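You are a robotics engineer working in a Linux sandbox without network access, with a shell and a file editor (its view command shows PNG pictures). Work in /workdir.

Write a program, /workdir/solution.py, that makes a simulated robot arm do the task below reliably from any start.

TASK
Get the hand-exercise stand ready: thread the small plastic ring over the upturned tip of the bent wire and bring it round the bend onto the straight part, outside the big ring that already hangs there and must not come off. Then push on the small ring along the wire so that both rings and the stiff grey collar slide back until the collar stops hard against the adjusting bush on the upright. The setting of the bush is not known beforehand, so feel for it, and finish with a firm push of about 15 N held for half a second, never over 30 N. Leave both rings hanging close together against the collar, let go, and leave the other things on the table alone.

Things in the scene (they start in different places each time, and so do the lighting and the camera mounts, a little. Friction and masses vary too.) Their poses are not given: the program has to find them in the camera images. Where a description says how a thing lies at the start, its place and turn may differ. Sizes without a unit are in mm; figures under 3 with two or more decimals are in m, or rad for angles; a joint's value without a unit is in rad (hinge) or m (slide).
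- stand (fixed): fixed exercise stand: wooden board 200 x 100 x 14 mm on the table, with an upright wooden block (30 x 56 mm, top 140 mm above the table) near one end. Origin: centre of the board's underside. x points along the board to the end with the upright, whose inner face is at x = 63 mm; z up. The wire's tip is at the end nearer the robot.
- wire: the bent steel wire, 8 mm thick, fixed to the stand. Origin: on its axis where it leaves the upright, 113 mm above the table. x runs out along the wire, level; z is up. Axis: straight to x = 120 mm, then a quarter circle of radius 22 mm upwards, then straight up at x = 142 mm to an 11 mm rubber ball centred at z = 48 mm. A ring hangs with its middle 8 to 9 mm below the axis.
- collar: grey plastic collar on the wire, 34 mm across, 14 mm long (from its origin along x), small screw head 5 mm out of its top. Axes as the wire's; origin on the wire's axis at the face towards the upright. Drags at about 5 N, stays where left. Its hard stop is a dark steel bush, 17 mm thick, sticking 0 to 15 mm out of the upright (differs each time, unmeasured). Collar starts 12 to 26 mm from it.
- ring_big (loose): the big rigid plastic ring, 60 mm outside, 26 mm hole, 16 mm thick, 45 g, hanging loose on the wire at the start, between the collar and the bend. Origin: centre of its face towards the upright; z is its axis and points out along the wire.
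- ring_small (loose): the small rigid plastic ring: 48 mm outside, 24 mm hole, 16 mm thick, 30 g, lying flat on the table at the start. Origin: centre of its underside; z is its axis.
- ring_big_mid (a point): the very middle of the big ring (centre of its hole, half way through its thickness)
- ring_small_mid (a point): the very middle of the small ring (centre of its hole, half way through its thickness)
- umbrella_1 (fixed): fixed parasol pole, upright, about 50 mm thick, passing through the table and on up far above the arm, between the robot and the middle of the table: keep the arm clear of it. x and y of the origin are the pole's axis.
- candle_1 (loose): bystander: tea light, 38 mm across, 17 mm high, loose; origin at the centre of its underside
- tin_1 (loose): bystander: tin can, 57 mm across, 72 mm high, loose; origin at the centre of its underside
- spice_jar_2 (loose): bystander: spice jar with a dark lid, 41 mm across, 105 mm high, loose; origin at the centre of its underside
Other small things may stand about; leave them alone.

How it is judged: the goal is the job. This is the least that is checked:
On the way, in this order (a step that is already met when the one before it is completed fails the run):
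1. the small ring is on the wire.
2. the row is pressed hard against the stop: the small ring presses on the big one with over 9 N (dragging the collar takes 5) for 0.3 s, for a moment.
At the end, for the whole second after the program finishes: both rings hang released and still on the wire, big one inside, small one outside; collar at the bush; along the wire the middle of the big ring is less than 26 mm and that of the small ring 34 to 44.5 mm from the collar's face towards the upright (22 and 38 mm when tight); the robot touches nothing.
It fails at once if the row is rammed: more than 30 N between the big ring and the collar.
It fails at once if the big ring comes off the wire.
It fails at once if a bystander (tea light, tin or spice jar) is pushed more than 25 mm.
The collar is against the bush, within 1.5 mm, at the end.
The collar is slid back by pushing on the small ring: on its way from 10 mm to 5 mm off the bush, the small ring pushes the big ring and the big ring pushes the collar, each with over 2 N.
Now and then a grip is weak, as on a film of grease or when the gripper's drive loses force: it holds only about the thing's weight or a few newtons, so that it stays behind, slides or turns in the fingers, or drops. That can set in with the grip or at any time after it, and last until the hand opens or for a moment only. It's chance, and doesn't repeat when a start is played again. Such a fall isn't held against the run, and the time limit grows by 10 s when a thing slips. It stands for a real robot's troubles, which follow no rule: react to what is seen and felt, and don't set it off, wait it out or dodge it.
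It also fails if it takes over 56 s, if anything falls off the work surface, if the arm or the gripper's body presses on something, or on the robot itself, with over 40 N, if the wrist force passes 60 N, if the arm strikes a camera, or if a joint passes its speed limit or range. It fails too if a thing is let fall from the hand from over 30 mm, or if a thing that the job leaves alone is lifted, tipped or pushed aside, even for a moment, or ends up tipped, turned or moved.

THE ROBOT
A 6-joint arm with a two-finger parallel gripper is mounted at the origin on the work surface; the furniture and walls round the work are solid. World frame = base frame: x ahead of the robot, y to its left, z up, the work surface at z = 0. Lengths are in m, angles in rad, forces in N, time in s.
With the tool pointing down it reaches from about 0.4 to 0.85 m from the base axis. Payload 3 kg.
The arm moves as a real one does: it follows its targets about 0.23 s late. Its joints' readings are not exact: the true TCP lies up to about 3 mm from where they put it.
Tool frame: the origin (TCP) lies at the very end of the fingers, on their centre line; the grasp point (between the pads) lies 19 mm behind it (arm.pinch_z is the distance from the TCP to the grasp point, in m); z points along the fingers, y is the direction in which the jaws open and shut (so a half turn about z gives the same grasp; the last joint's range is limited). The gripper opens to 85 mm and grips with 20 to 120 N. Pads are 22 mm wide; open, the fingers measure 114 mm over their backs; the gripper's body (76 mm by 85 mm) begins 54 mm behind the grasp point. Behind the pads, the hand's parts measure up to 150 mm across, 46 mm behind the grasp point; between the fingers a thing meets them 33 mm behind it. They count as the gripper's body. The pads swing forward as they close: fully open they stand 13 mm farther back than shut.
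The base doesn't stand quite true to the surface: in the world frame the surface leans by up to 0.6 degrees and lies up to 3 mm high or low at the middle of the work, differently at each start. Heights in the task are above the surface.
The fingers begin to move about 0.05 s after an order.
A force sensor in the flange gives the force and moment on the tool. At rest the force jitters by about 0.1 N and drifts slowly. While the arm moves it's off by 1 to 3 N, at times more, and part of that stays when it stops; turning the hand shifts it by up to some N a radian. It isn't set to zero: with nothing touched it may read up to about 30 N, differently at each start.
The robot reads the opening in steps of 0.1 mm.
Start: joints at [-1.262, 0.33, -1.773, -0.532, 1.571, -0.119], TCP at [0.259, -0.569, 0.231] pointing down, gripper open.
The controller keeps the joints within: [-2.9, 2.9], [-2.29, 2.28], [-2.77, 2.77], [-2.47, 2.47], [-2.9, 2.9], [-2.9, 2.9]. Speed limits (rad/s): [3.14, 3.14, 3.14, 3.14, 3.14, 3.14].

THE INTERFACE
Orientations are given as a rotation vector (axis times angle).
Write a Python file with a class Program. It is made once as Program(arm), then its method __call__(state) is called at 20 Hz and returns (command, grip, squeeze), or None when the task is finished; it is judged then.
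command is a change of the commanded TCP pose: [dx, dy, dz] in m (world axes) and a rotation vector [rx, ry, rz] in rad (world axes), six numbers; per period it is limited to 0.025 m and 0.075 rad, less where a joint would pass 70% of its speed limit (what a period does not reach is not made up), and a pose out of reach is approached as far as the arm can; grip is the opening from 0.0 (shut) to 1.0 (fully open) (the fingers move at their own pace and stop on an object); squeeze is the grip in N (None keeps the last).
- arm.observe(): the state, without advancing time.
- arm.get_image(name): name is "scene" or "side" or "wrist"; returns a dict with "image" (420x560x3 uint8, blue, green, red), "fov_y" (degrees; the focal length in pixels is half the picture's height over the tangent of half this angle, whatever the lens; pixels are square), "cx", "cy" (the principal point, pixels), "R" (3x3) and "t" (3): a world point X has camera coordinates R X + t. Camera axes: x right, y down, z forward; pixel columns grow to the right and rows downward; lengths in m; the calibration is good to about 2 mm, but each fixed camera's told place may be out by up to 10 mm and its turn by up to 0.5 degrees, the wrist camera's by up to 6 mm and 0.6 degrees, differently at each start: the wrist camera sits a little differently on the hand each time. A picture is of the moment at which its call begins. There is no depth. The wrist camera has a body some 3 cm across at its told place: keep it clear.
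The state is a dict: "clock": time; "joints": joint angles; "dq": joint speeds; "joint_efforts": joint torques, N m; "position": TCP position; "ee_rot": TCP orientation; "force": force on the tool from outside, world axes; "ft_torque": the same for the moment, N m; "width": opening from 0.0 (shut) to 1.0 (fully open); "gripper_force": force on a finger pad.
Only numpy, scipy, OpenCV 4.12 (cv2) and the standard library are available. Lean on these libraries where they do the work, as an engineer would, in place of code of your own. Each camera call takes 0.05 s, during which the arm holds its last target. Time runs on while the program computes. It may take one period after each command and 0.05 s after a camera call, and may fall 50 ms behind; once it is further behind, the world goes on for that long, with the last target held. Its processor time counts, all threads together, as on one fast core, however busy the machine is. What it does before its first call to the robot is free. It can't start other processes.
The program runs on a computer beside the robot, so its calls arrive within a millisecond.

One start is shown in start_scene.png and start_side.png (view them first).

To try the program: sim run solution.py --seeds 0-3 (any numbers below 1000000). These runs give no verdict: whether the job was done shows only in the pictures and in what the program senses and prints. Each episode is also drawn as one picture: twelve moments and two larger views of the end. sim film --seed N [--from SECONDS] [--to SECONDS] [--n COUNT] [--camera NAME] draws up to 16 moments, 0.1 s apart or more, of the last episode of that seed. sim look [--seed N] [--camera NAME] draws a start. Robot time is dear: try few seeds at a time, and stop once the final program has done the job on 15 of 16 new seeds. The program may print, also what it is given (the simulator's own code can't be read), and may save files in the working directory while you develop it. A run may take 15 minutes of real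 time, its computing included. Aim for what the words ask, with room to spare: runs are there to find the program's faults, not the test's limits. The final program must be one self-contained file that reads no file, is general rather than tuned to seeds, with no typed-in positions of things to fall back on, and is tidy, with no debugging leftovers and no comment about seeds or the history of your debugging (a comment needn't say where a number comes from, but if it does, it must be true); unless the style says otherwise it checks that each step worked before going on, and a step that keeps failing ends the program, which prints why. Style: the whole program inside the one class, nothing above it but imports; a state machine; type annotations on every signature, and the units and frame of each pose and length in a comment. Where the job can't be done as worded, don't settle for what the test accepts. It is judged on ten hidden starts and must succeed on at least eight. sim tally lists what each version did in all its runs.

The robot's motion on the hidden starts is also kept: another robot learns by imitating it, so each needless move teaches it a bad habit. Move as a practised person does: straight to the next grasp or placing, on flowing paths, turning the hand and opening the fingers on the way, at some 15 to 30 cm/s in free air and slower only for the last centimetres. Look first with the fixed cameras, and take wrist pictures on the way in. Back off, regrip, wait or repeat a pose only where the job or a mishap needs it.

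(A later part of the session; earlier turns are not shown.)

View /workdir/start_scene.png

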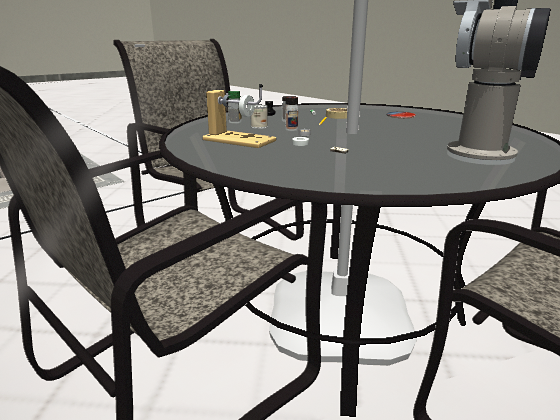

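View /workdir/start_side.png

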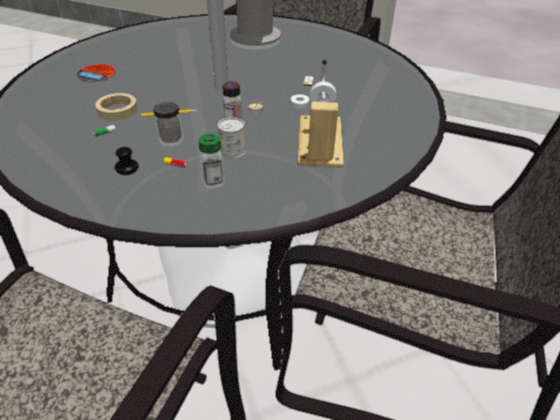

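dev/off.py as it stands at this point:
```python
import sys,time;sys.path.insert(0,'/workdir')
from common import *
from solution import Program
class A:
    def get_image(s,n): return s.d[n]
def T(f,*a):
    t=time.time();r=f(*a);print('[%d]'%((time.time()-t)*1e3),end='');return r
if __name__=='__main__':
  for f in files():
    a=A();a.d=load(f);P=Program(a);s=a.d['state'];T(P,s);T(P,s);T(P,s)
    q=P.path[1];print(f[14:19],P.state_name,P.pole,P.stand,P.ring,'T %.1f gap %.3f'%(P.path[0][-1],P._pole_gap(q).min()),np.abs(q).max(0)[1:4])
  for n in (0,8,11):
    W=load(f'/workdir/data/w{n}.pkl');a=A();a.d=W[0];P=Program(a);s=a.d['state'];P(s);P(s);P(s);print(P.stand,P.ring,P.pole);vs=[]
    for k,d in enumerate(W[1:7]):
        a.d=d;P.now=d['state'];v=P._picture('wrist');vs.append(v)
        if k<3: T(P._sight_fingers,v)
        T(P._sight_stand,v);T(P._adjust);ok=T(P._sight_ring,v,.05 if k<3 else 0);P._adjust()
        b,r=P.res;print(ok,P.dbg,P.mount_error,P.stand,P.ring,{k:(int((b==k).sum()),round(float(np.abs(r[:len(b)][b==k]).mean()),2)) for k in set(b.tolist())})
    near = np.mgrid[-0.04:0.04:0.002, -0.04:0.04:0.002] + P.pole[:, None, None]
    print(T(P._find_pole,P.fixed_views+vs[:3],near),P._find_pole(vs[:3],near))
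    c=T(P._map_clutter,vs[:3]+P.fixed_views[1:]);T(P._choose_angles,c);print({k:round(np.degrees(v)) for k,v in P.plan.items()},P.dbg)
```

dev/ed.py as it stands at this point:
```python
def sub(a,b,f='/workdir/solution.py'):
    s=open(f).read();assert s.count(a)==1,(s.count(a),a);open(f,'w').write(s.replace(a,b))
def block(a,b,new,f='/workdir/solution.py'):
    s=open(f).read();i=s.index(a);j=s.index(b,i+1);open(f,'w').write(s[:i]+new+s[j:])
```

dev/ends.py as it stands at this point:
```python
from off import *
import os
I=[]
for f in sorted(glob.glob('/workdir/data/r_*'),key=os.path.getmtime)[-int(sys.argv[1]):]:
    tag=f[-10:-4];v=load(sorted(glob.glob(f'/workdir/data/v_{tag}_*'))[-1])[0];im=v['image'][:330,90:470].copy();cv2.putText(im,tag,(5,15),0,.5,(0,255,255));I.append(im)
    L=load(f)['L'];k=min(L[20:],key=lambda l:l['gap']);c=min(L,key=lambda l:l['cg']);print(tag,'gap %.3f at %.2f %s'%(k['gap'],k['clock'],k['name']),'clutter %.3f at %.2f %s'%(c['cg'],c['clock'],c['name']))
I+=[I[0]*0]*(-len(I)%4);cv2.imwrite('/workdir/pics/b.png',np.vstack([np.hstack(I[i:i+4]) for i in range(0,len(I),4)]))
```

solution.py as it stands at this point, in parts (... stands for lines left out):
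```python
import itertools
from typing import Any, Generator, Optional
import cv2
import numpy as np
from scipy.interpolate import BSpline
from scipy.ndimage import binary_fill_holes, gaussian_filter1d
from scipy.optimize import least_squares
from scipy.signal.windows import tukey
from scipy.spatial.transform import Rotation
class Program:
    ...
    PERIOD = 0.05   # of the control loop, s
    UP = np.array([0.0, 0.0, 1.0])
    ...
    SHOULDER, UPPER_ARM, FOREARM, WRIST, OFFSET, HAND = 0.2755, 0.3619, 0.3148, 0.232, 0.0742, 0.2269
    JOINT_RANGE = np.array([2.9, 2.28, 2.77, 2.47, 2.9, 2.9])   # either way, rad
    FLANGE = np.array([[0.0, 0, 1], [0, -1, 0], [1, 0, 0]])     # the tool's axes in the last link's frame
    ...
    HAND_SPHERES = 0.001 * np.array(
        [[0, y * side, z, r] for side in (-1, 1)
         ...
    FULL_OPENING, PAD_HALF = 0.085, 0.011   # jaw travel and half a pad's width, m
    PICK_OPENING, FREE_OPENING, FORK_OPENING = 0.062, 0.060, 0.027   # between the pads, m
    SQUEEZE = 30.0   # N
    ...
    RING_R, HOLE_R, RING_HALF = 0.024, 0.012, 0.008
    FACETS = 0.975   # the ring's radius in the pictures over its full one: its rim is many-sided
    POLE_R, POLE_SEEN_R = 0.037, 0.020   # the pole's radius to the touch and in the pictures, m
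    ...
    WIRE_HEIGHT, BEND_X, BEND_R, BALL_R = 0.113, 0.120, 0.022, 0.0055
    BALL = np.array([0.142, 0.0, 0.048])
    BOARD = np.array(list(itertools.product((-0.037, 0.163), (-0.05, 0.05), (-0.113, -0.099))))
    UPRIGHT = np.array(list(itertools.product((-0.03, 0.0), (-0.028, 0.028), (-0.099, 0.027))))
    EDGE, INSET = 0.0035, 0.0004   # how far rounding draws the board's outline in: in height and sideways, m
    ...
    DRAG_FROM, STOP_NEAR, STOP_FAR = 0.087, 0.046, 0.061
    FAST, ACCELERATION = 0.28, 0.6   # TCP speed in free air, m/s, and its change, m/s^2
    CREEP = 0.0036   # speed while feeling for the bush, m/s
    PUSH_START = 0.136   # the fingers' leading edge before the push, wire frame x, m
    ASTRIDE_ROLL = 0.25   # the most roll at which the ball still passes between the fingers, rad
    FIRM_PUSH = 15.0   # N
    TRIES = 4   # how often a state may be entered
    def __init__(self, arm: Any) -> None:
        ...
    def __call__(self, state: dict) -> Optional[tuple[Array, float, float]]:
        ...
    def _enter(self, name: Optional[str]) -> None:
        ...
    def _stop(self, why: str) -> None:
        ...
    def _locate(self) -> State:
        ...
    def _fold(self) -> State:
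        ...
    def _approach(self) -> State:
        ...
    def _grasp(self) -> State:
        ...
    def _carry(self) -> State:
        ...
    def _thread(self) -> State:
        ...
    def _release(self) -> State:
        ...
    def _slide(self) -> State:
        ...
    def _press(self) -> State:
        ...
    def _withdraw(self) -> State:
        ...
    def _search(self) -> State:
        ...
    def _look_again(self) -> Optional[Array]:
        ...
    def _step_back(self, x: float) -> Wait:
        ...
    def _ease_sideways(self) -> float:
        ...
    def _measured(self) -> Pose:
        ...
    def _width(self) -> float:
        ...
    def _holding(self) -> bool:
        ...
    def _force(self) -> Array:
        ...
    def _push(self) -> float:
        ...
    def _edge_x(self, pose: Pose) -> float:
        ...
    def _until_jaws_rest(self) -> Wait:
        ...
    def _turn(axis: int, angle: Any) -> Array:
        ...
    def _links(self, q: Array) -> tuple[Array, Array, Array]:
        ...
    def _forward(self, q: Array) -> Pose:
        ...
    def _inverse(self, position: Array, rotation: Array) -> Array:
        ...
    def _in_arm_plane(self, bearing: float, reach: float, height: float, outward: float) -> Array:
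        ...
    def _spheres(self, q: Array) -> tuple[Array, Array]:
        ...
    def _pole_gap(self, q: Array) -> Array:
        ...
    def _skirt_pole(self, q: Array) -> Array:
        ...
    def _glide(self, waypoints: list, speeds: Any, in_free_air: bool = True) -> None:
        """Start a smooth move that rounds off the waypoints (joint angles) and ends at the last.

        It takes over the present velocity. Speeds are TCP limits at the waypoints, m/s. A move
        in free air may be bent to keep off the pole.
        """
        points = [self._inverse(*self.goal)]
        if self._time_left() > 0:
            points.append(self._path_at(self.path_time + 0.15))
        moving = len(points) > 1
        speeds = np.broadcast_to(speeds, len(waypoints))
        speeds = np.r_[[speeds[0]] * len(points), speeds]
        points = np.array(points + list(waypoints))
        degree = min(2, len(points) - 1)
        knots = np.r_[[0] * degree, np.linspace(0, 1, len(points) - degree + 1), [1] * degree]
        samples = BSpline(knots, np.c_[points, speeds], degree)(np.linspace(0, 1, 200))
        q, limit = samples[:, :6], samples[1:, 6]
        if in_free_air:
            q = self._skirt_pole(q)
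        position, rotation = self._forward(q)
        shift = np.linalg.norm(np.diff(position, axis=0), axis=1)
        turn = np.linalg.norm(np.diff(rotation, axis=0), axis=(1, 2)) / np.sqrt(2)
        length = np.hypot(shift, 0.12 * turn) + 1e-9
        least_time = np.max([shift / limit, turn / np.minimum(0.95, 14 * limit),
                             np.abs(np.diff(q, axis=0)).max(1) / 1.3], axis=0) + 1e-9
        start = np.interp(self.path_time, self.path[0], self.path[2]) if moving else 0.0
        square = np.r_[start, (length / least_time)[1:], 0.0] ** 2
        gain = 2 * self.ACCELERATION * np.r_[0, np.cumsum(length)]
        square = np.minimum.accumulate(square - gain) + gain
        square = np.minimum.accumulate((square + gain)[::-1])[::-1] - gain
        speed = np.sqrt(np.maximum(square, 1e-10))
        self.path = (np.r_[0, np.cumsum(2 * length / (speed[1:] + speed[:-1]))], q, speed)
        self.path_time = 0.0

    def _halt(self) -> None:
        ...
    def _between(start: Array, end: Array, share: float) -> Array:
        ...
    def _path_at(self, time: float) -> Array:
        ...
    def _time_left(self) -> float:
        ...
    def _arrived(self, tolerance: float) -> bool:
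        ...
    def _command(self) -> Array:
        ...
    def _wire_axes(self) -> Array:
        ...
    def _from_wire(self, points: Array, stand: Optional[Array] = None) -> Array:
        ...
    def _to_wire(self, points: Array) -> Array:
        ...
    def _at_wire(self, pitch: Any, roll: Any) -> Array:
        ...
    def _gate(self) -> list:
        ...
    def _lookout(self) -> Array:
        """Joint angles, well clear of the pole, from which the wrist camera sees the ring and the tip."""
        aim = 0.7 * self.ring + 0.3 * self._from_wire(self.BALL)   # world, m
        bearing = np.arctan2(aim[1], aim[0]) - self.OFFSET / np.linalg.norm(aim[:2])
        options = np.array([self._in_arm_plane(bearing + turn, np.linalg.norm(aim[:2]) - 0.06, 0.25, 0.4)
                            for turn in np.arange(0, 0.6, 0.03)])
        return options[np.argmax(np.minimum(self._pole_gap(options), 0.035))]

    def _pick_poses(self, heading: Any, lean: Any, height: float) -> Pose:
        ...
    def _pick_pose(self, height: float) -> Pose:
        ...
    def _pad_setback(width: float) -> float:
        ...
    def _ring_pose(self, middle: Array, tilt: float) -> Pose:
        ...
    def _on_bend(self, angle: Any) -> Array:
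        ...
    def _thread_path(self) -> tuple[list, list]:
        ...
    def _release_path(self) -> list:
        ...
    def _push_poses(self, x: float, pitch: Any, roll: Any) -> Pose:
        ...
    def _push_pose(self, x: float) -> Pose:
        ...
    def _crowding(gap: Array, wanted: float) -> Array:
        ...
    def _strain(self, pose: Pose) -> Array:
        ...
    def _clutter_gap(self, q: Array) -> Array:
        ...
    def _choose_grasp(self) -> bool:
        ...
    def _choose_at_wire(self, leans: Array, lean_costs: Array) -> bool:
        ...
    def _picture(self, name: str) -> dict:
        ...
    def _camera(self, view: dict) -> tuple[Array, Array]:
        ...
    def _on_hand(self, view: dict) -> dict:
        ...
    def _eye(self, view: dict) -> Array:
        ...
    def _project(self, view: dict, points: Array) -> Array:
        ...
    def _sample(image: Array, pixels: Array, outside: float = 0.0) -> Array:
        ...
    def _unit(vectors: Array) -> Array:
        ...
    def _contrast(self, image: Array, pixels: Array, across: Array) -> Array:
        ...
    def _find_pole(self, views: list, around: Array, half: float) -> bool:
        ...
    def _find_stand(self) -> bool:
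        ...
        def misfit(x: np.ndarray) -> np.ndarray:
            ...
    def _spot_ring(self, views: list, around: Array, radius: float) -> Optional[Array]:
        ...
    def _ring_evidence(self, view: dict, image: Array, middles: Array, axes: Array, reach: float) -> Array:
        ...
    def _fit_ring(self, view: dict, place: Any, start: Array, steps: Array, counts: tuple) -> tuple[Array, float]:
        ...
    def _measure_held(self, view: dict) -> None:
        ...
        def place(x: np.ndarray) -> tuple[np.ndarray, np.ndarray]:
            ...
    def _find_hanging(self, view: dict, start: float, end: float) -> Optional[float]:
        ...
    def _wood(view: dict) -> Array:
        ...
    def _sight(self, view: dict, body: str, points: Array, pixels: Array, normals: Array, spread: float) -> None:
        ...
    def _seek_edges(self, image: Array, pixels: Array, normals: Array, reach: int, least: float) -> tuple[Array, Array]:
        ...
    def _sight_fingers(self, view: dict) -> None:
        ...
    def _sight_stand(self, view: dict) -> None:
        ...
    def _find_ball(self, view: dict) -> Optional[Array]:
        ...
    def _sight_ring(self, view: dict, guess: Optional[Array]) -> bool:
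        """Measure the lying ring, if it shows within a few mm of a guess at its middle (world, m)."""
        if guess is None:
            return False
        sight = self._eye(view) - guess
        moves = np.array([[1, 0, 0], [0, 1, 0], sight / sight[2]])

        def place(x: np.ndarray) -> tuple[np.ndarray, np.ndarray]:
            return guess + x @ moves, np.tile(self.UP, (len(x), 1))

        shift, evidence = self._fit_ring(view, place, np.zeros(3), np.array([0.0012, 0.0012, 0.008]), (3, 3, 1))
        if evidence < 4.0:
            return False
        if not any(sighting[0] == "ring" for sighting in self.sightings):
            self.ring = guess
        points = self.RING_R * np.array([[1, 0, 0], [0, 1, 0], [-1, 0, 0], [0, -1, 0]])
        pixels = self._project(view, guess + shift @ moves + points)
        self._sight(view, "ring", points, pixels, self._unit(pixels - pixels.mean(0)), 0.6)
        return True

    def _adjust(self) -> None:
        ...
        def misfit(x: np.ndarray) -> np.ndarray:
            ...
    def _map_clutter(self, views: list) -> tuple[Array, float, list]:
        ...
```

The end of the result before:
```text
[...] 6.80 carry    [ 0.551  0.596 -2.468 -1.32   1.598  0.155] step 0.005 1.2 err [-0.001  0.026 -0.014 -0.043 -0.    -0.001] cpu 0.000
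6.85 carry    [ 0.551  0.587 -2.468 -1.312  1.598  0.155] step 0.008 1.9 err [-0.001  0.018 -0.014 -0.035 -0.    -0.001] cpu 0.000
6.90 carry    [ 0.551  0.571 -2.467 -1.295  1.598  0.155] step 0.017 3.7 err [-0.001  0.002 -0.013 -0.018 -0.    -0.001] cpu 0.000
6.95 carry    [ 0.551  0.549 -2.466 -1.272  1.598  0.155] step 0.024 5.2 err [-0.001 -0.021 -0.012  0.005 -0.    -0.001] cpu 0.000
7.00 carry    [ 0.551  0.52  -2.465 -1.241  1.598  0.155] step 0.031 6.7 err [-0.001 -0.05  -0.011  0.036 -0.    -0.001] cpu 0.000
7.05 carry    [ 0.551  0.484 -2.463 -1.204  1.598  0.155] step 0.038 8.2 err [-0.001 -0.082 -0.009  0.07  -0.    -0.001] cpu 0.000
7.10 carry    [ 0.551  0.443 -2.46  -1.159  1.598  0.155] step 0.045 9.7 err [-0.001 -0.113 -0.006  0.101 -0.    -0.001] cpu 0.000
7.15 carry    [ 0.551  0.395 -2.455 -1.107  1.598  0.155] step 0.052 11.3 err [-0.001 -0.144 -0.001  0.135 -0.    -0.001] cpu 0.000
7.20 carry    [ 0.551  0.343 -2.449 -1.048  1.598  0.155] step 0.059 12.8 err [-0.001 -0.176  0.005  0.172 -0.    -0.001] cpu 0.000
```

```bash
cd /workdir/dev; python3 - <<'E'
from off import *
P=Program(None)
for r in np.arange(.36,.52,.02): print(round(r,2),[P._in_arm_plane(0.5,r,0.25,o)[1:4].round(2) for o in (0.4,0.3,0.2,0.1)])
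E
grep -n "_sight_ring(" ../solution.py; cat t.py
```

```text
0.36 [array([-0.43, -2.85, -1.25]), array([-0.51, -2.74, -0.96]), array([-0.53, -2.64, -0.74]), array([-0.51, -2.54, -0.56])]
0.38 [array([-0.31, -2.81, -1.32]), array([-0.41, -2.71, -1.03]), array([-0.43, -2.6 , -0.8 ]), array([-0.42, -2.5 , -0.61])]
0.4 [array([-0.22, -2.76, -1.37]), array([-0.32, -2.67, -1.08]), array([-0.35, -2.57, -0.84]), array([-0.35, -2.46, -0.65])]
0.42 [array([-0.14, -2.72, -1.4 ]), array([-0.24, -2.62, -1.12]), array([-0.27, -2.52, -0.88]), array([-0.27, -2.42, -0.68])]
0.44 [array([-0.08, -2.66, -1.42]), array([-0.16, -2.57, -1.14]), array([-0.2 , -2.48, -0.9 ]), array([-0.21, -2.37, -0.7 ])]
0.46 [array([-0.02, -2.61, -1.42]), array([-0.1 , -2.52, -1.15]), array([-0.14, -2.43, -0.92]), array([-0.14, -2.33, -0.71])]
0.48 [array([ 0.04, -2.55, -1.42]), array([-0.04, -2.47, -1.16]), array([-0.07, -2.38, -0.93]), array([-0.08, -2.27, -0.72])]
0.5 [array([ 0.09, -2.5 , -1.41]), array([ 0.02, -2.42, -1.16]), array([-0.02, -2.32, -0.93]), array([-0.02, -2.22, -0.73])]
0.52 [array([ 0.14, -2.44, -1.4 ]), array([ 0.07, -2.36, -1.16]), array([ 0.04, -2.27, -0.93]), array([ 0.03, -2.17, -0.73])]
170:            seen |= self._sight_ring(views[-1], self._spot_ring(views[-1:], self.ring, 0.15))
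193:        self._sight_ring(view, self.ring)
359:            if self._sight_ring(view, self.ring) or self._sight_ring(view, spotted):
1027:    def _sight_ring(self, view: dict, guess: Optional[Array]) -> bool:
from off import *
for f in files():
    a=A();a.d=load(f);P=Program(a);s=a.d['state'];P(s);P(s);P(s);g0=P._pole_gap(P.path[1]).min()
    P.clutter=(np.zeros(2),.003,[(.02,np.ones((5,5)))]);ok=P._choose_grasp();p=P.plan;P.held=np.array([0,-.007,p['lean']])
    g=lambda q:int(1e3*P._pole_gap(np.array(q)).min());tip=P._from_wire(P.BALL)
    print(f[14:19],'tip %.3f %.0f yaw %.0f'%(np.hypot(*tip[:2]),np.degrees(np.arctan2(tip[1],tip[0])),np.degrees(P.stand[3])+180),[round(np.degrees(v)) for v in p.values()],'cost %.1f'%P.cost,'fold %.0f'%(g0*1e3),'pick',g(P._inverse(*P._pick_pose(0))),'thr',g(P._thread_path()[0]),'rel',(setattr(P,'path',None),setattr(P,'goal',P._forward(P._thread_path()[0][-1])),P._glide(P._release_path(),.12,p['push_roll']>.25),g(P.path[1]))[-1],'push',g([P._inverse(*P._push_pose(x)) for x in np.linspace(.046,.136,8)]))
```

```bash
cd /workdir/dev; cat > e24.py <<'E'
from ed import *
sub('''        options = np.array([self._in_arm_plane(bearing + turn, np.linalg.norm(aim[:2]) - 0.06, 0.25, 0.4)
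                            for turn in np.arange(0, 0.6, 0.03)])
''','''        reach = np.linalg.norm(aim[:2]) - 0.06   # along the arm's plane, m
        outward = np.interp(reach, [0.32, 0.46], [0.1, 0.4])   # less near the base, for the elbow's range
        options = np.array([self._in_arm_plane(bearing + turn, reach, 0.25, outward)
                            for turn in np.arange(0, 0.6, 0.03)])
''')
sub('''            q = self._skirt_pole(q)
        position''','''            q = self._skirt_pole(q)
        q = np.clip(q, 0.04 - self.JOINT_RANGE, self.JOINT_RANGE - 0.04)
        position''')
sub('''            seen |= self._sight_ring(views[-1], self._spot_ring(views[-1:], self.ring, 0.15))''',
'''            seen |= self._sight_ring(views[-1], self._spot_ring(views[-1:], self.ring, 0.02 if seen else 0.15))''')
sub('''        if evidence < 4.0:
            return False
        if not any(sighting[0] == "ring" for sighting in self.sightings):
            self.ring = guess
''','''        known = any(sighting[0] == "ring" for sighting in self.sightings)
        if evidence < (3.0 if known else 4.0):   # a known ring may be faint, as in the arm's shadow
            return False
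        if not known:
            self.ring = guess
''')
E
python3 e24.py; cd ..; sim run solution.py --seeds 103-107 | grep -v "printed"
```

```text
seed 103: ran (18.4 s)
  peaks (forces smoothed over 0.04 s; joint_speed as a share of its limit): {'wrist_N': 14.45, 'joint_speed': 0.41}
    Done: the row was pressed against the bush, and both rings hang at the collar.
seed 104: ran (22.05 s)
  peaks (forces smoothed over 0.04 s; joint_speed as a share of its limit): {'wrist_N': 16.87, 'joint_speed': 0.41}
    Done: the row was pressed against the bush, and both rings hang at the collar.
seed 105: ran (21.35 s)
  peaks (forces smoothed over 0.04 s; joint_speed as a share of its limit): {'wrist_N': 16.89, 'joint_speed': 0.41}
    Done: the row was pressed against the bush, and both rings hang at the collar.
seed 106: ran (19.15 s)
  peaks (forces smoothed over 0.04 s; joint_speed as a share of its limit): {'wrist_N': 15.95, 'joint_speed': 0.41}
    Done: the row was pressed against the bush, and both rings hang at the collar.
seed 107: ran (20.5 s)
  peaks (forces smoothed over 0.04 s; joint_speed as a share of its limit): {'wrist_N': 19.75, 'joint_speed': 0.41}
    Done: the row was pressed against the bush, and both rings hang at the collar.
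seed 103 drawn, picture: /workdir/pics/film_78_103.png
seed 104 drawn, picture: /workdir/pics/film_78_104.png
seed 105 drawn, picture: /workdir/pics/film_78_105.png
seed 106 drawn, picture: /workdir/pics/film_78_106.png
seed 107 drawn, picture: /workdir/pics/film_78_107.png
5 run
```

```bash
cd /workdir; cat > dev/m.py <<'E'
import cv2,sys,glob,numpy as np,os
I=[]
for s in sys.argv[1:]:
    f=max(glob.glob(f'/workdir/pics/film_*_{s}.png'),key=os.path.getmtime);im=cv2.imread(f)[675:]
    t=np.hstack([im[:360,130:470],im[:360,660:1120]]);cv2.putText(t,s,(5,350),0,.8,(0,255,255),2);I.append(t)
I+=[I[0]*0]*(-len(I)%2);cv2.imwrite('/workdir/pics/b.png',np.vstack([np.hstack(I[i:i+2]) for i in range(0,len(I),2)]))
E
python3 dev/m.py 100 102 103 104 105 106 107
```

View /workdir/pics/b.png

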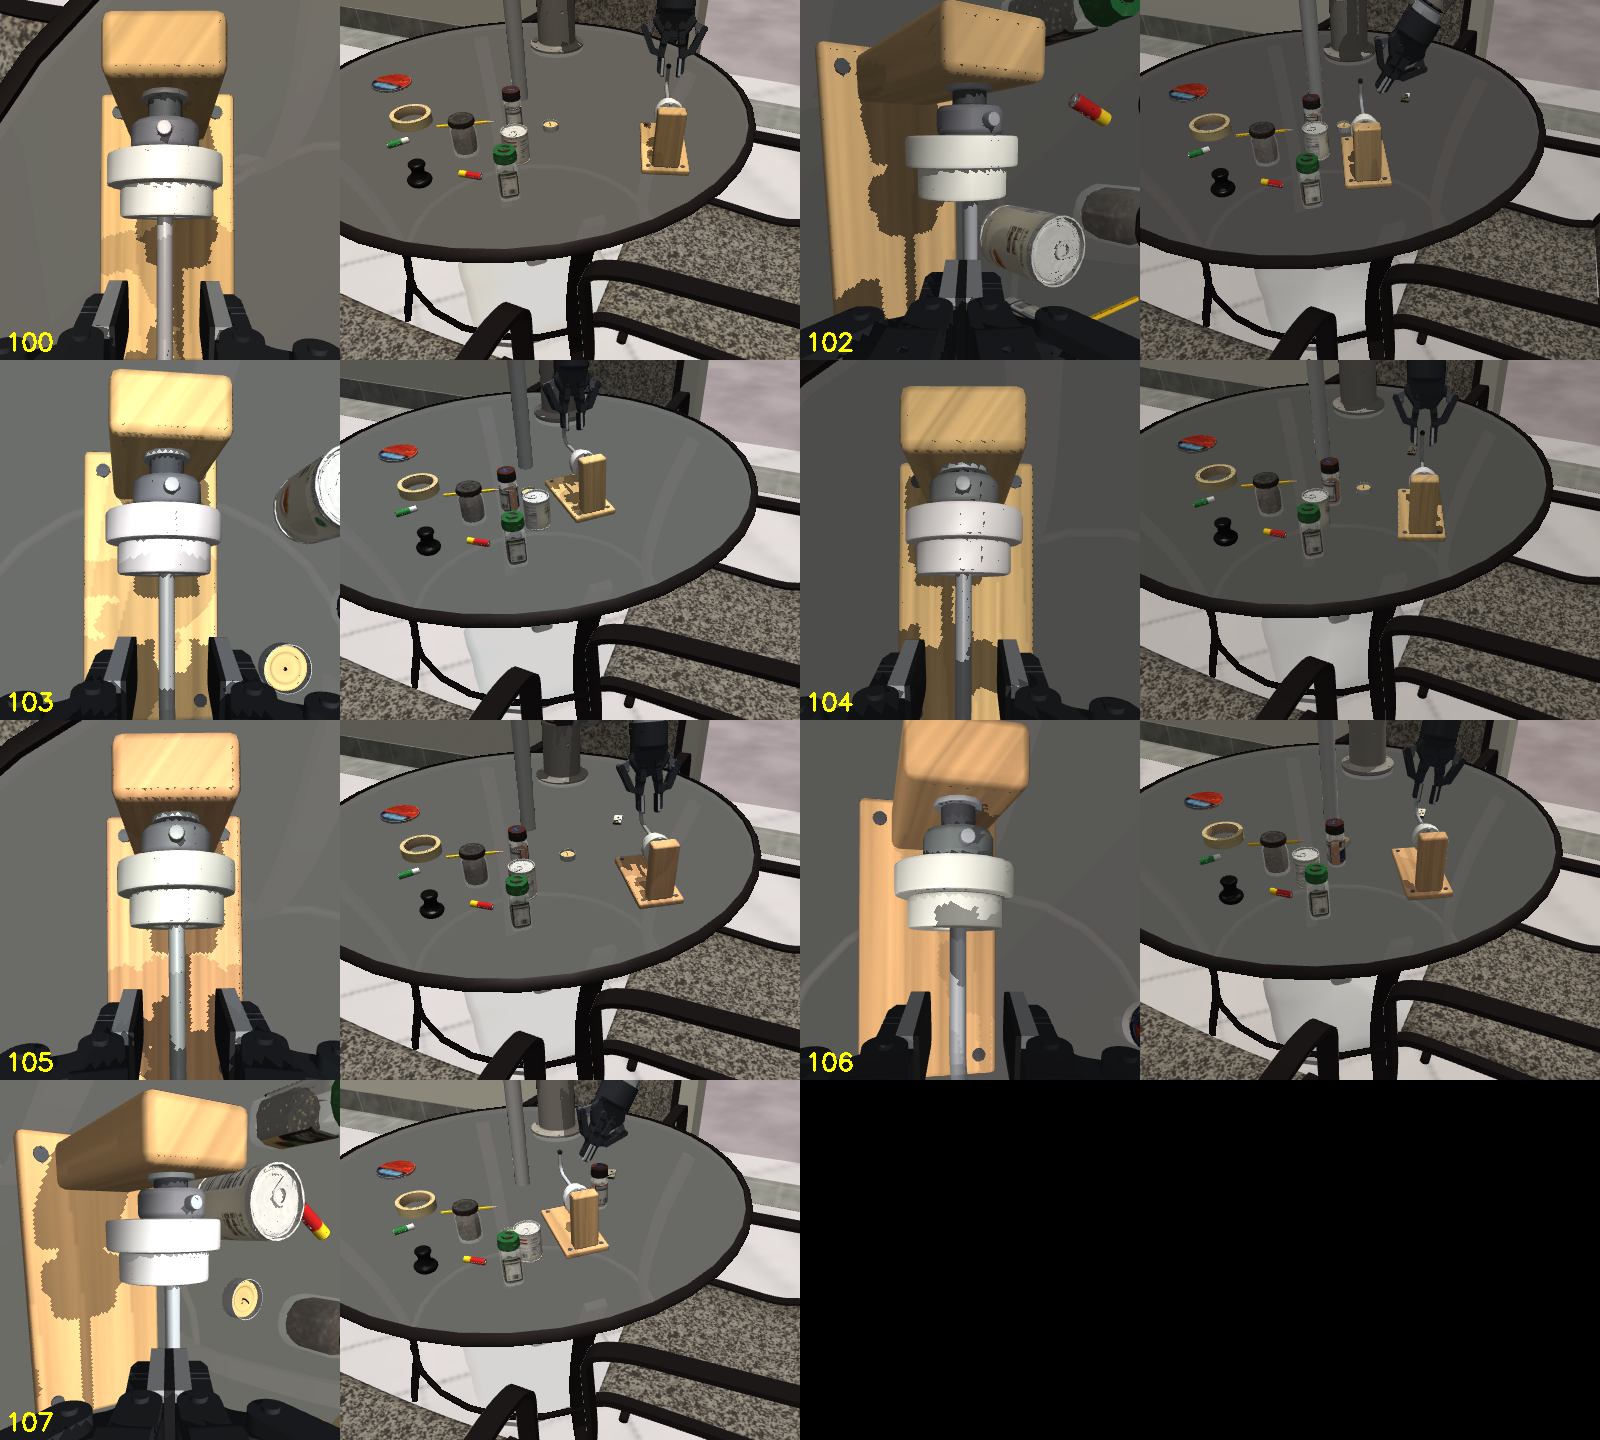

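```bash
cd /workdir; sim run solution.py --seeds 108-113 | grep -v "printed\|drawn"; python3 dev/m.py 108 109 110 111 112 113
```

View /workdir/pics/b.png

```text
seed 108: ran (21.45 s)
  peaks (forces smoothed over 0.04 s; joint_speed as a share of its limit): {'wrist_N': 16.13, 'joint_speed': 0.42}
    Done: the row was pressed against the bush, and both rings hang at the collar.
seed 109: ran (20.2 s)
  peaks (forces smoothed over 0.04 s; joint_speed as a share of its limit): {'wrist_N': 17.82, 'joint_speed': 0.41}
    Done: the row was pressed against the bush, and both rings hang at the collar.
seed 110: ran (21.7 s)
  peaks (forces smoothed over 0.04 s; joint_speed as a share of its limit): {'wrist_N': 20.17, 'joint_speed': 0.41}
    Done: the row was pressed against the bush, and both rings hang at the collar.
seed 111: ran (20.2 s)
  peaks (forces smoothed over 0.04 s; joint_speed as a share of its limit): {'wrist_N': 15.94, 'joint_speed': 0.41}
    Done: the row was pressed against the bush, and both rings hang at the collar.
seed 112: ran (23.0 s)
  peaks (forces smoothed over 0.04 s; joint_speed as a share of its limit): {'wrist_N': 17.41, 'joint_speed': 0.41}
    Done: the row was pressed against the bush, and both rings hang at the collar.
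seed 113: ran (20.25 s)
  peaks (forces smoothed over 0.04 s; joint_speed as a share of its limit): {'wrist_N': 15.28, 'joint_speed': 0.41}
    Done: the row was pressed against the bush, and both rings hang at the collar.
6 run
```

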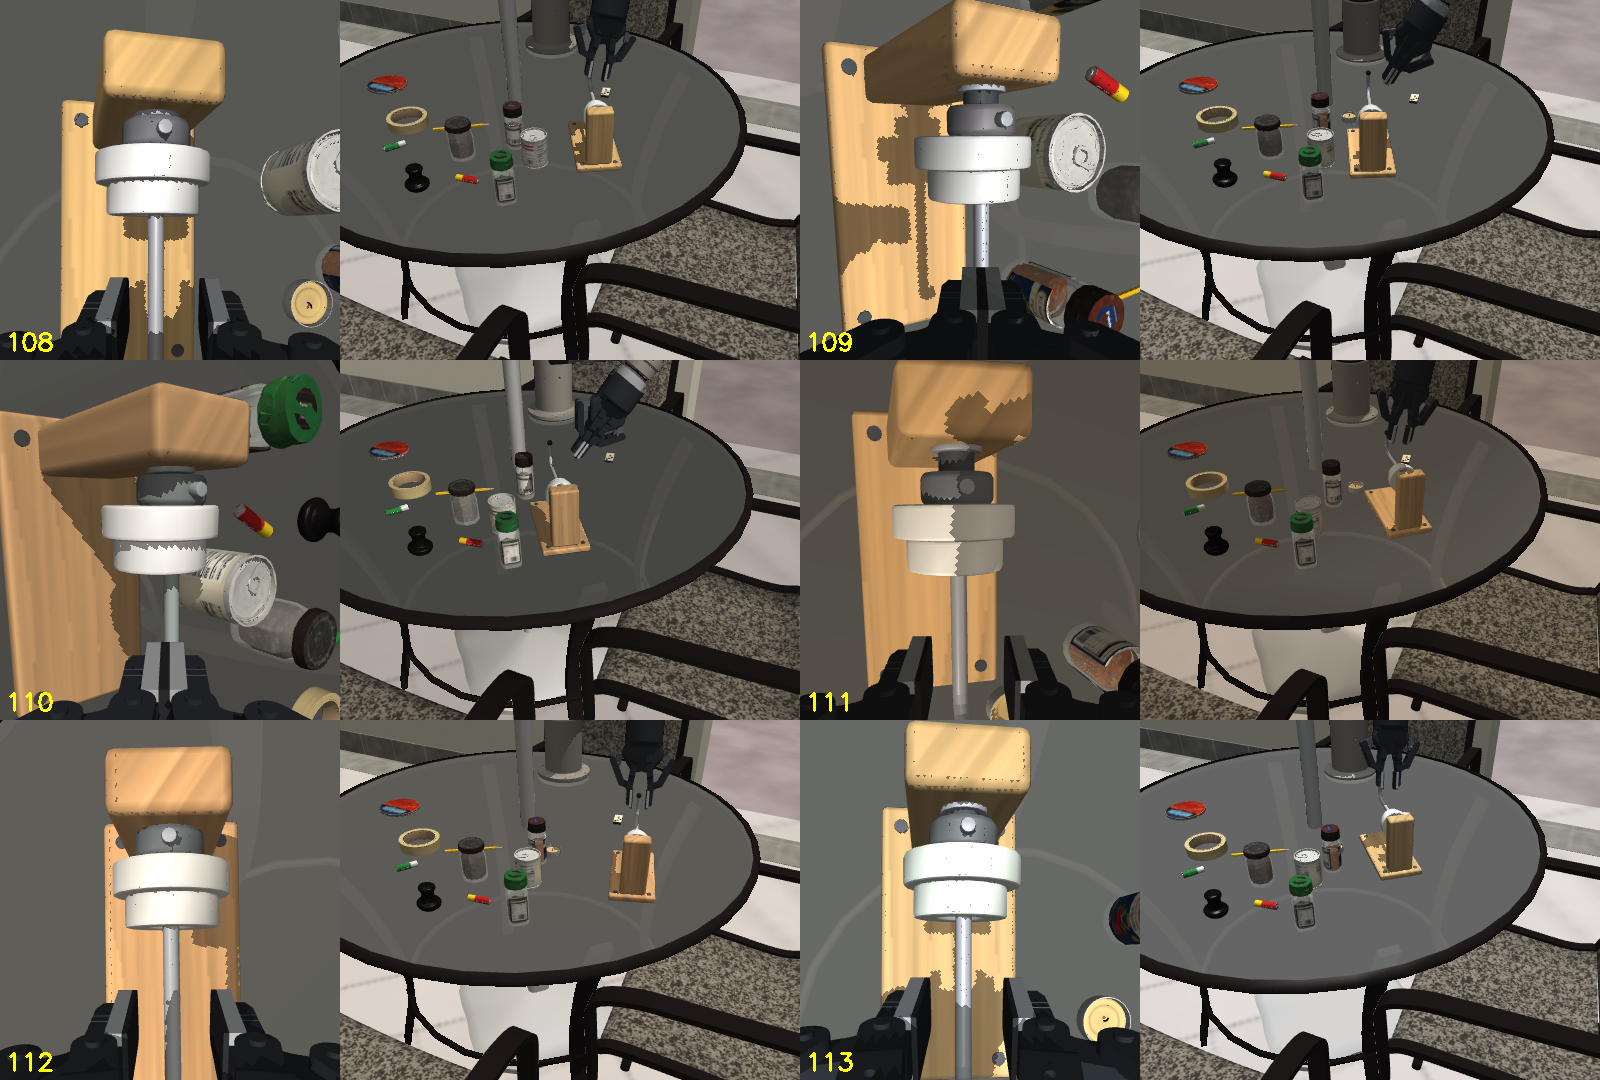

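```bash
cd /workdir; sim run solution.py --seeds 114-119 | grep -v "printed\|drawn"; python3 dev/m.py 114 115 116 117 118 119; sim tally | tail -9
```

View /workdir/pics/b.png

```text
seed 114: ran (20.0 s)
  peaks (forces smoothed over 0.04 s; joint_speed as a share of its limit): {'wrist_N': 20.05, 'joint_speed': 0.41}
    Done: the row was pressed against the bush, and both rings hang at the collar.
seed 115: ran (23.65 s)
  peaks (forces smoothed over 0.04 s; joint_speed as a share of its limit): {'wrist_N': 16.8, 'joint_speed': 0.41}
    Done: the row was pressed against the bush, and both rings hang at the collar.
seed 116: ran (21.25 s)
  peaks (forces smoothed over 0.04 s; joint_speed as a share of its limit): {'wrist_N': 15.69, 'joint_speed': 0.41}
    Done: the row was pressed against the bush, and both rings hang at the collar.
seed 117: ran (21.7 s)
  peaks (forces smoothed over 0.04 s; joint_speed as a share of its limit): {'wrist_N': 17.08, 'joint_speed': 0.41}
    Done: the row was pressed against the bush, and both rings hang at the collar.
seed 118: ran (21.5 s)
  peaks (forces smoothed over 0.04 s; joint_speed as a share of its limit): {'wrist_N': 17.98, 'joint_speed': 0.41}
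    Done: the row was pressed against the bush, and both rings hang at the collar.
seed 119: ran (20.35 s)
  peaks (forces smoothed over 0.04 s; joint_speed as a share of its limit): {'wrist_N': 15.91, 'joint_speed': 0.42}
    Done: the row was pressed against the bush, and both rings hang at the collar.
6 run
version 12, dev/_dev.py: 8 runs, on seeds 10,13,20,23,25,27-29; peak wrist force 49 N, highest fall 2 mm, largest shift of a thing to be left alone 0 mm
version 13, dev/_dev.py: 8 runs, on seeds 20,27-28,30-34; peak wrist force 24 N, highest fall 3 mm, largest shift of a thing to be left alone 0 mm
version 14, dev/_dev.py: 2 runs, on seeds 30-31; peak wrist force 21 N, highest fall 3 mm, largest shift of a thing to be left alone 0 mm
version 15, dev/_dev.py: 1 runs, on seeds 33; peak wrist force 17 N, highest fall 0 mm, largest shift of a thing to be left alone 0 mm
version 16, dev/_dev.py: 2 runs, on seeds 30,34; peak wrist force 20 N, highest fall 101 mm, largest shift of a thing to be left alone 0 mm
version 17, dev/_dev.py: 2 runs, on seeds 28,32; peak wrist force 18 N, highest fall 43 mm, largest shift of a thing to be left alone 0 mm
version 18, solution.py: 4 runs, on seeds 100-103; peak wrist force 19 N, highest fall 3 mm, largest shift of a thing to be left alone 0 mm
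version 19, dev/_dev.py: 1 runs, on seeds 103; peak wrist force 16 N, highest fall 3 mm, largest shift of a thing to be left alone 0 mm
version 20, solution.py as it stands: 17 runs, on seeds 103-119; peak wrist force 20 N, highest fall 2 mm, largest shift of a thing to be left alone 0 mm
```

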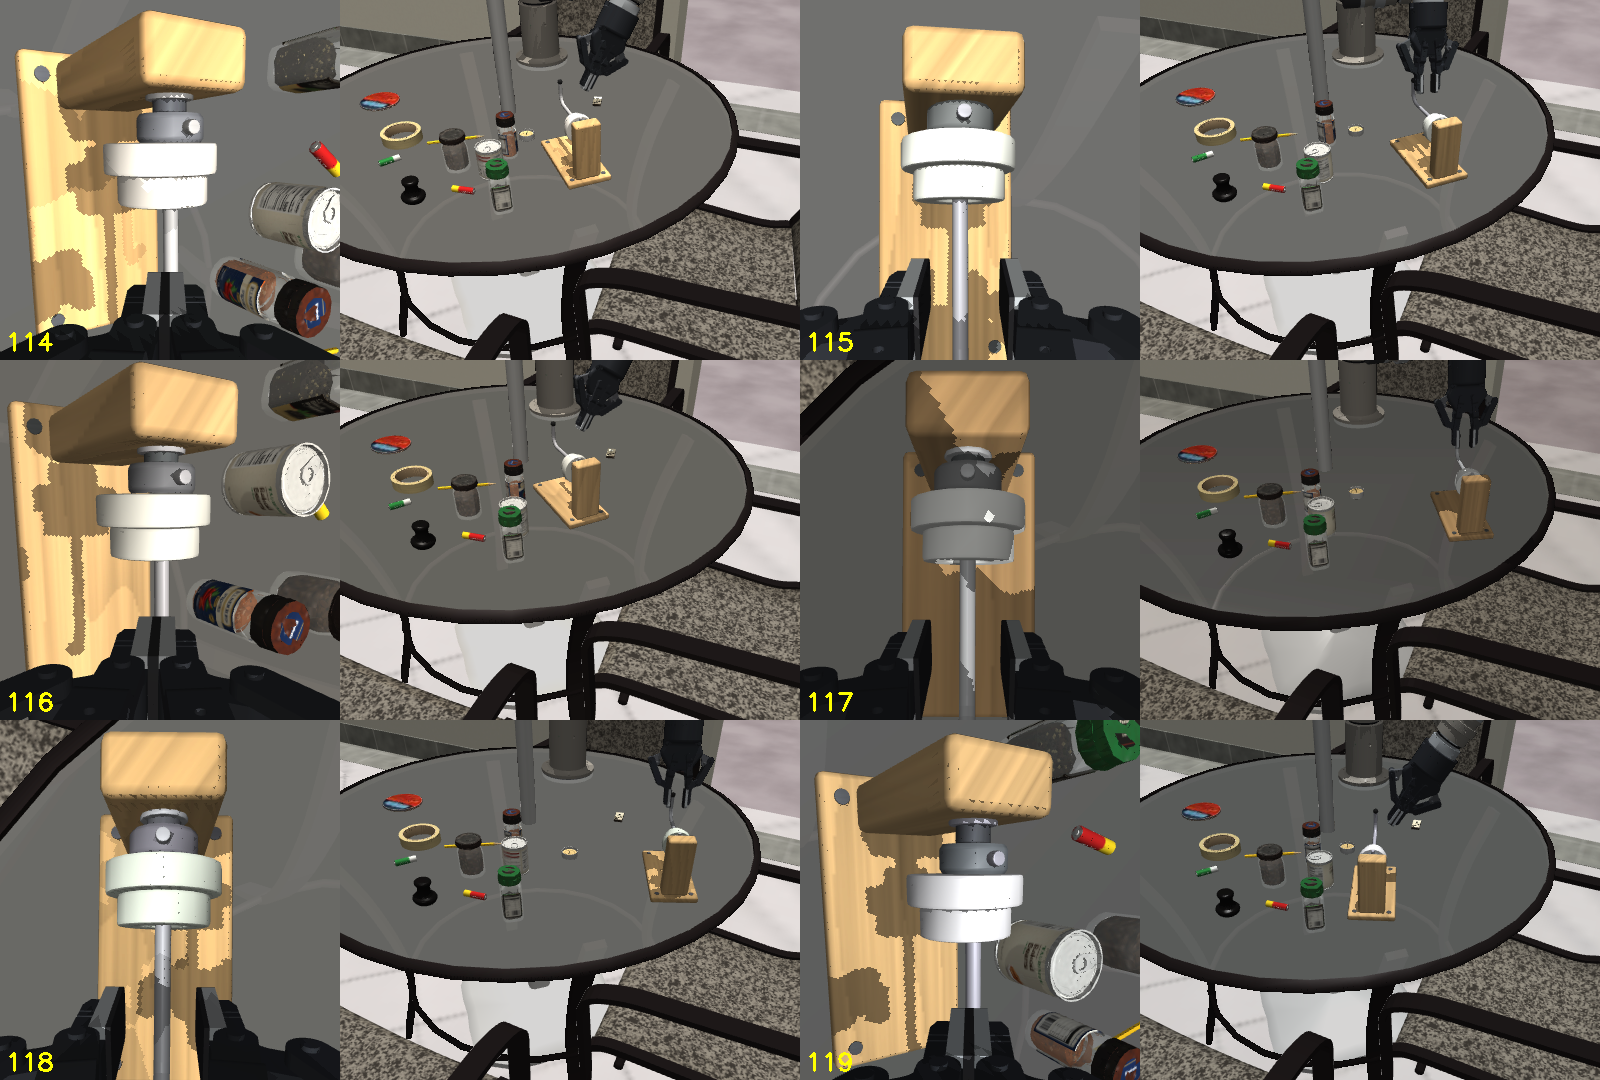

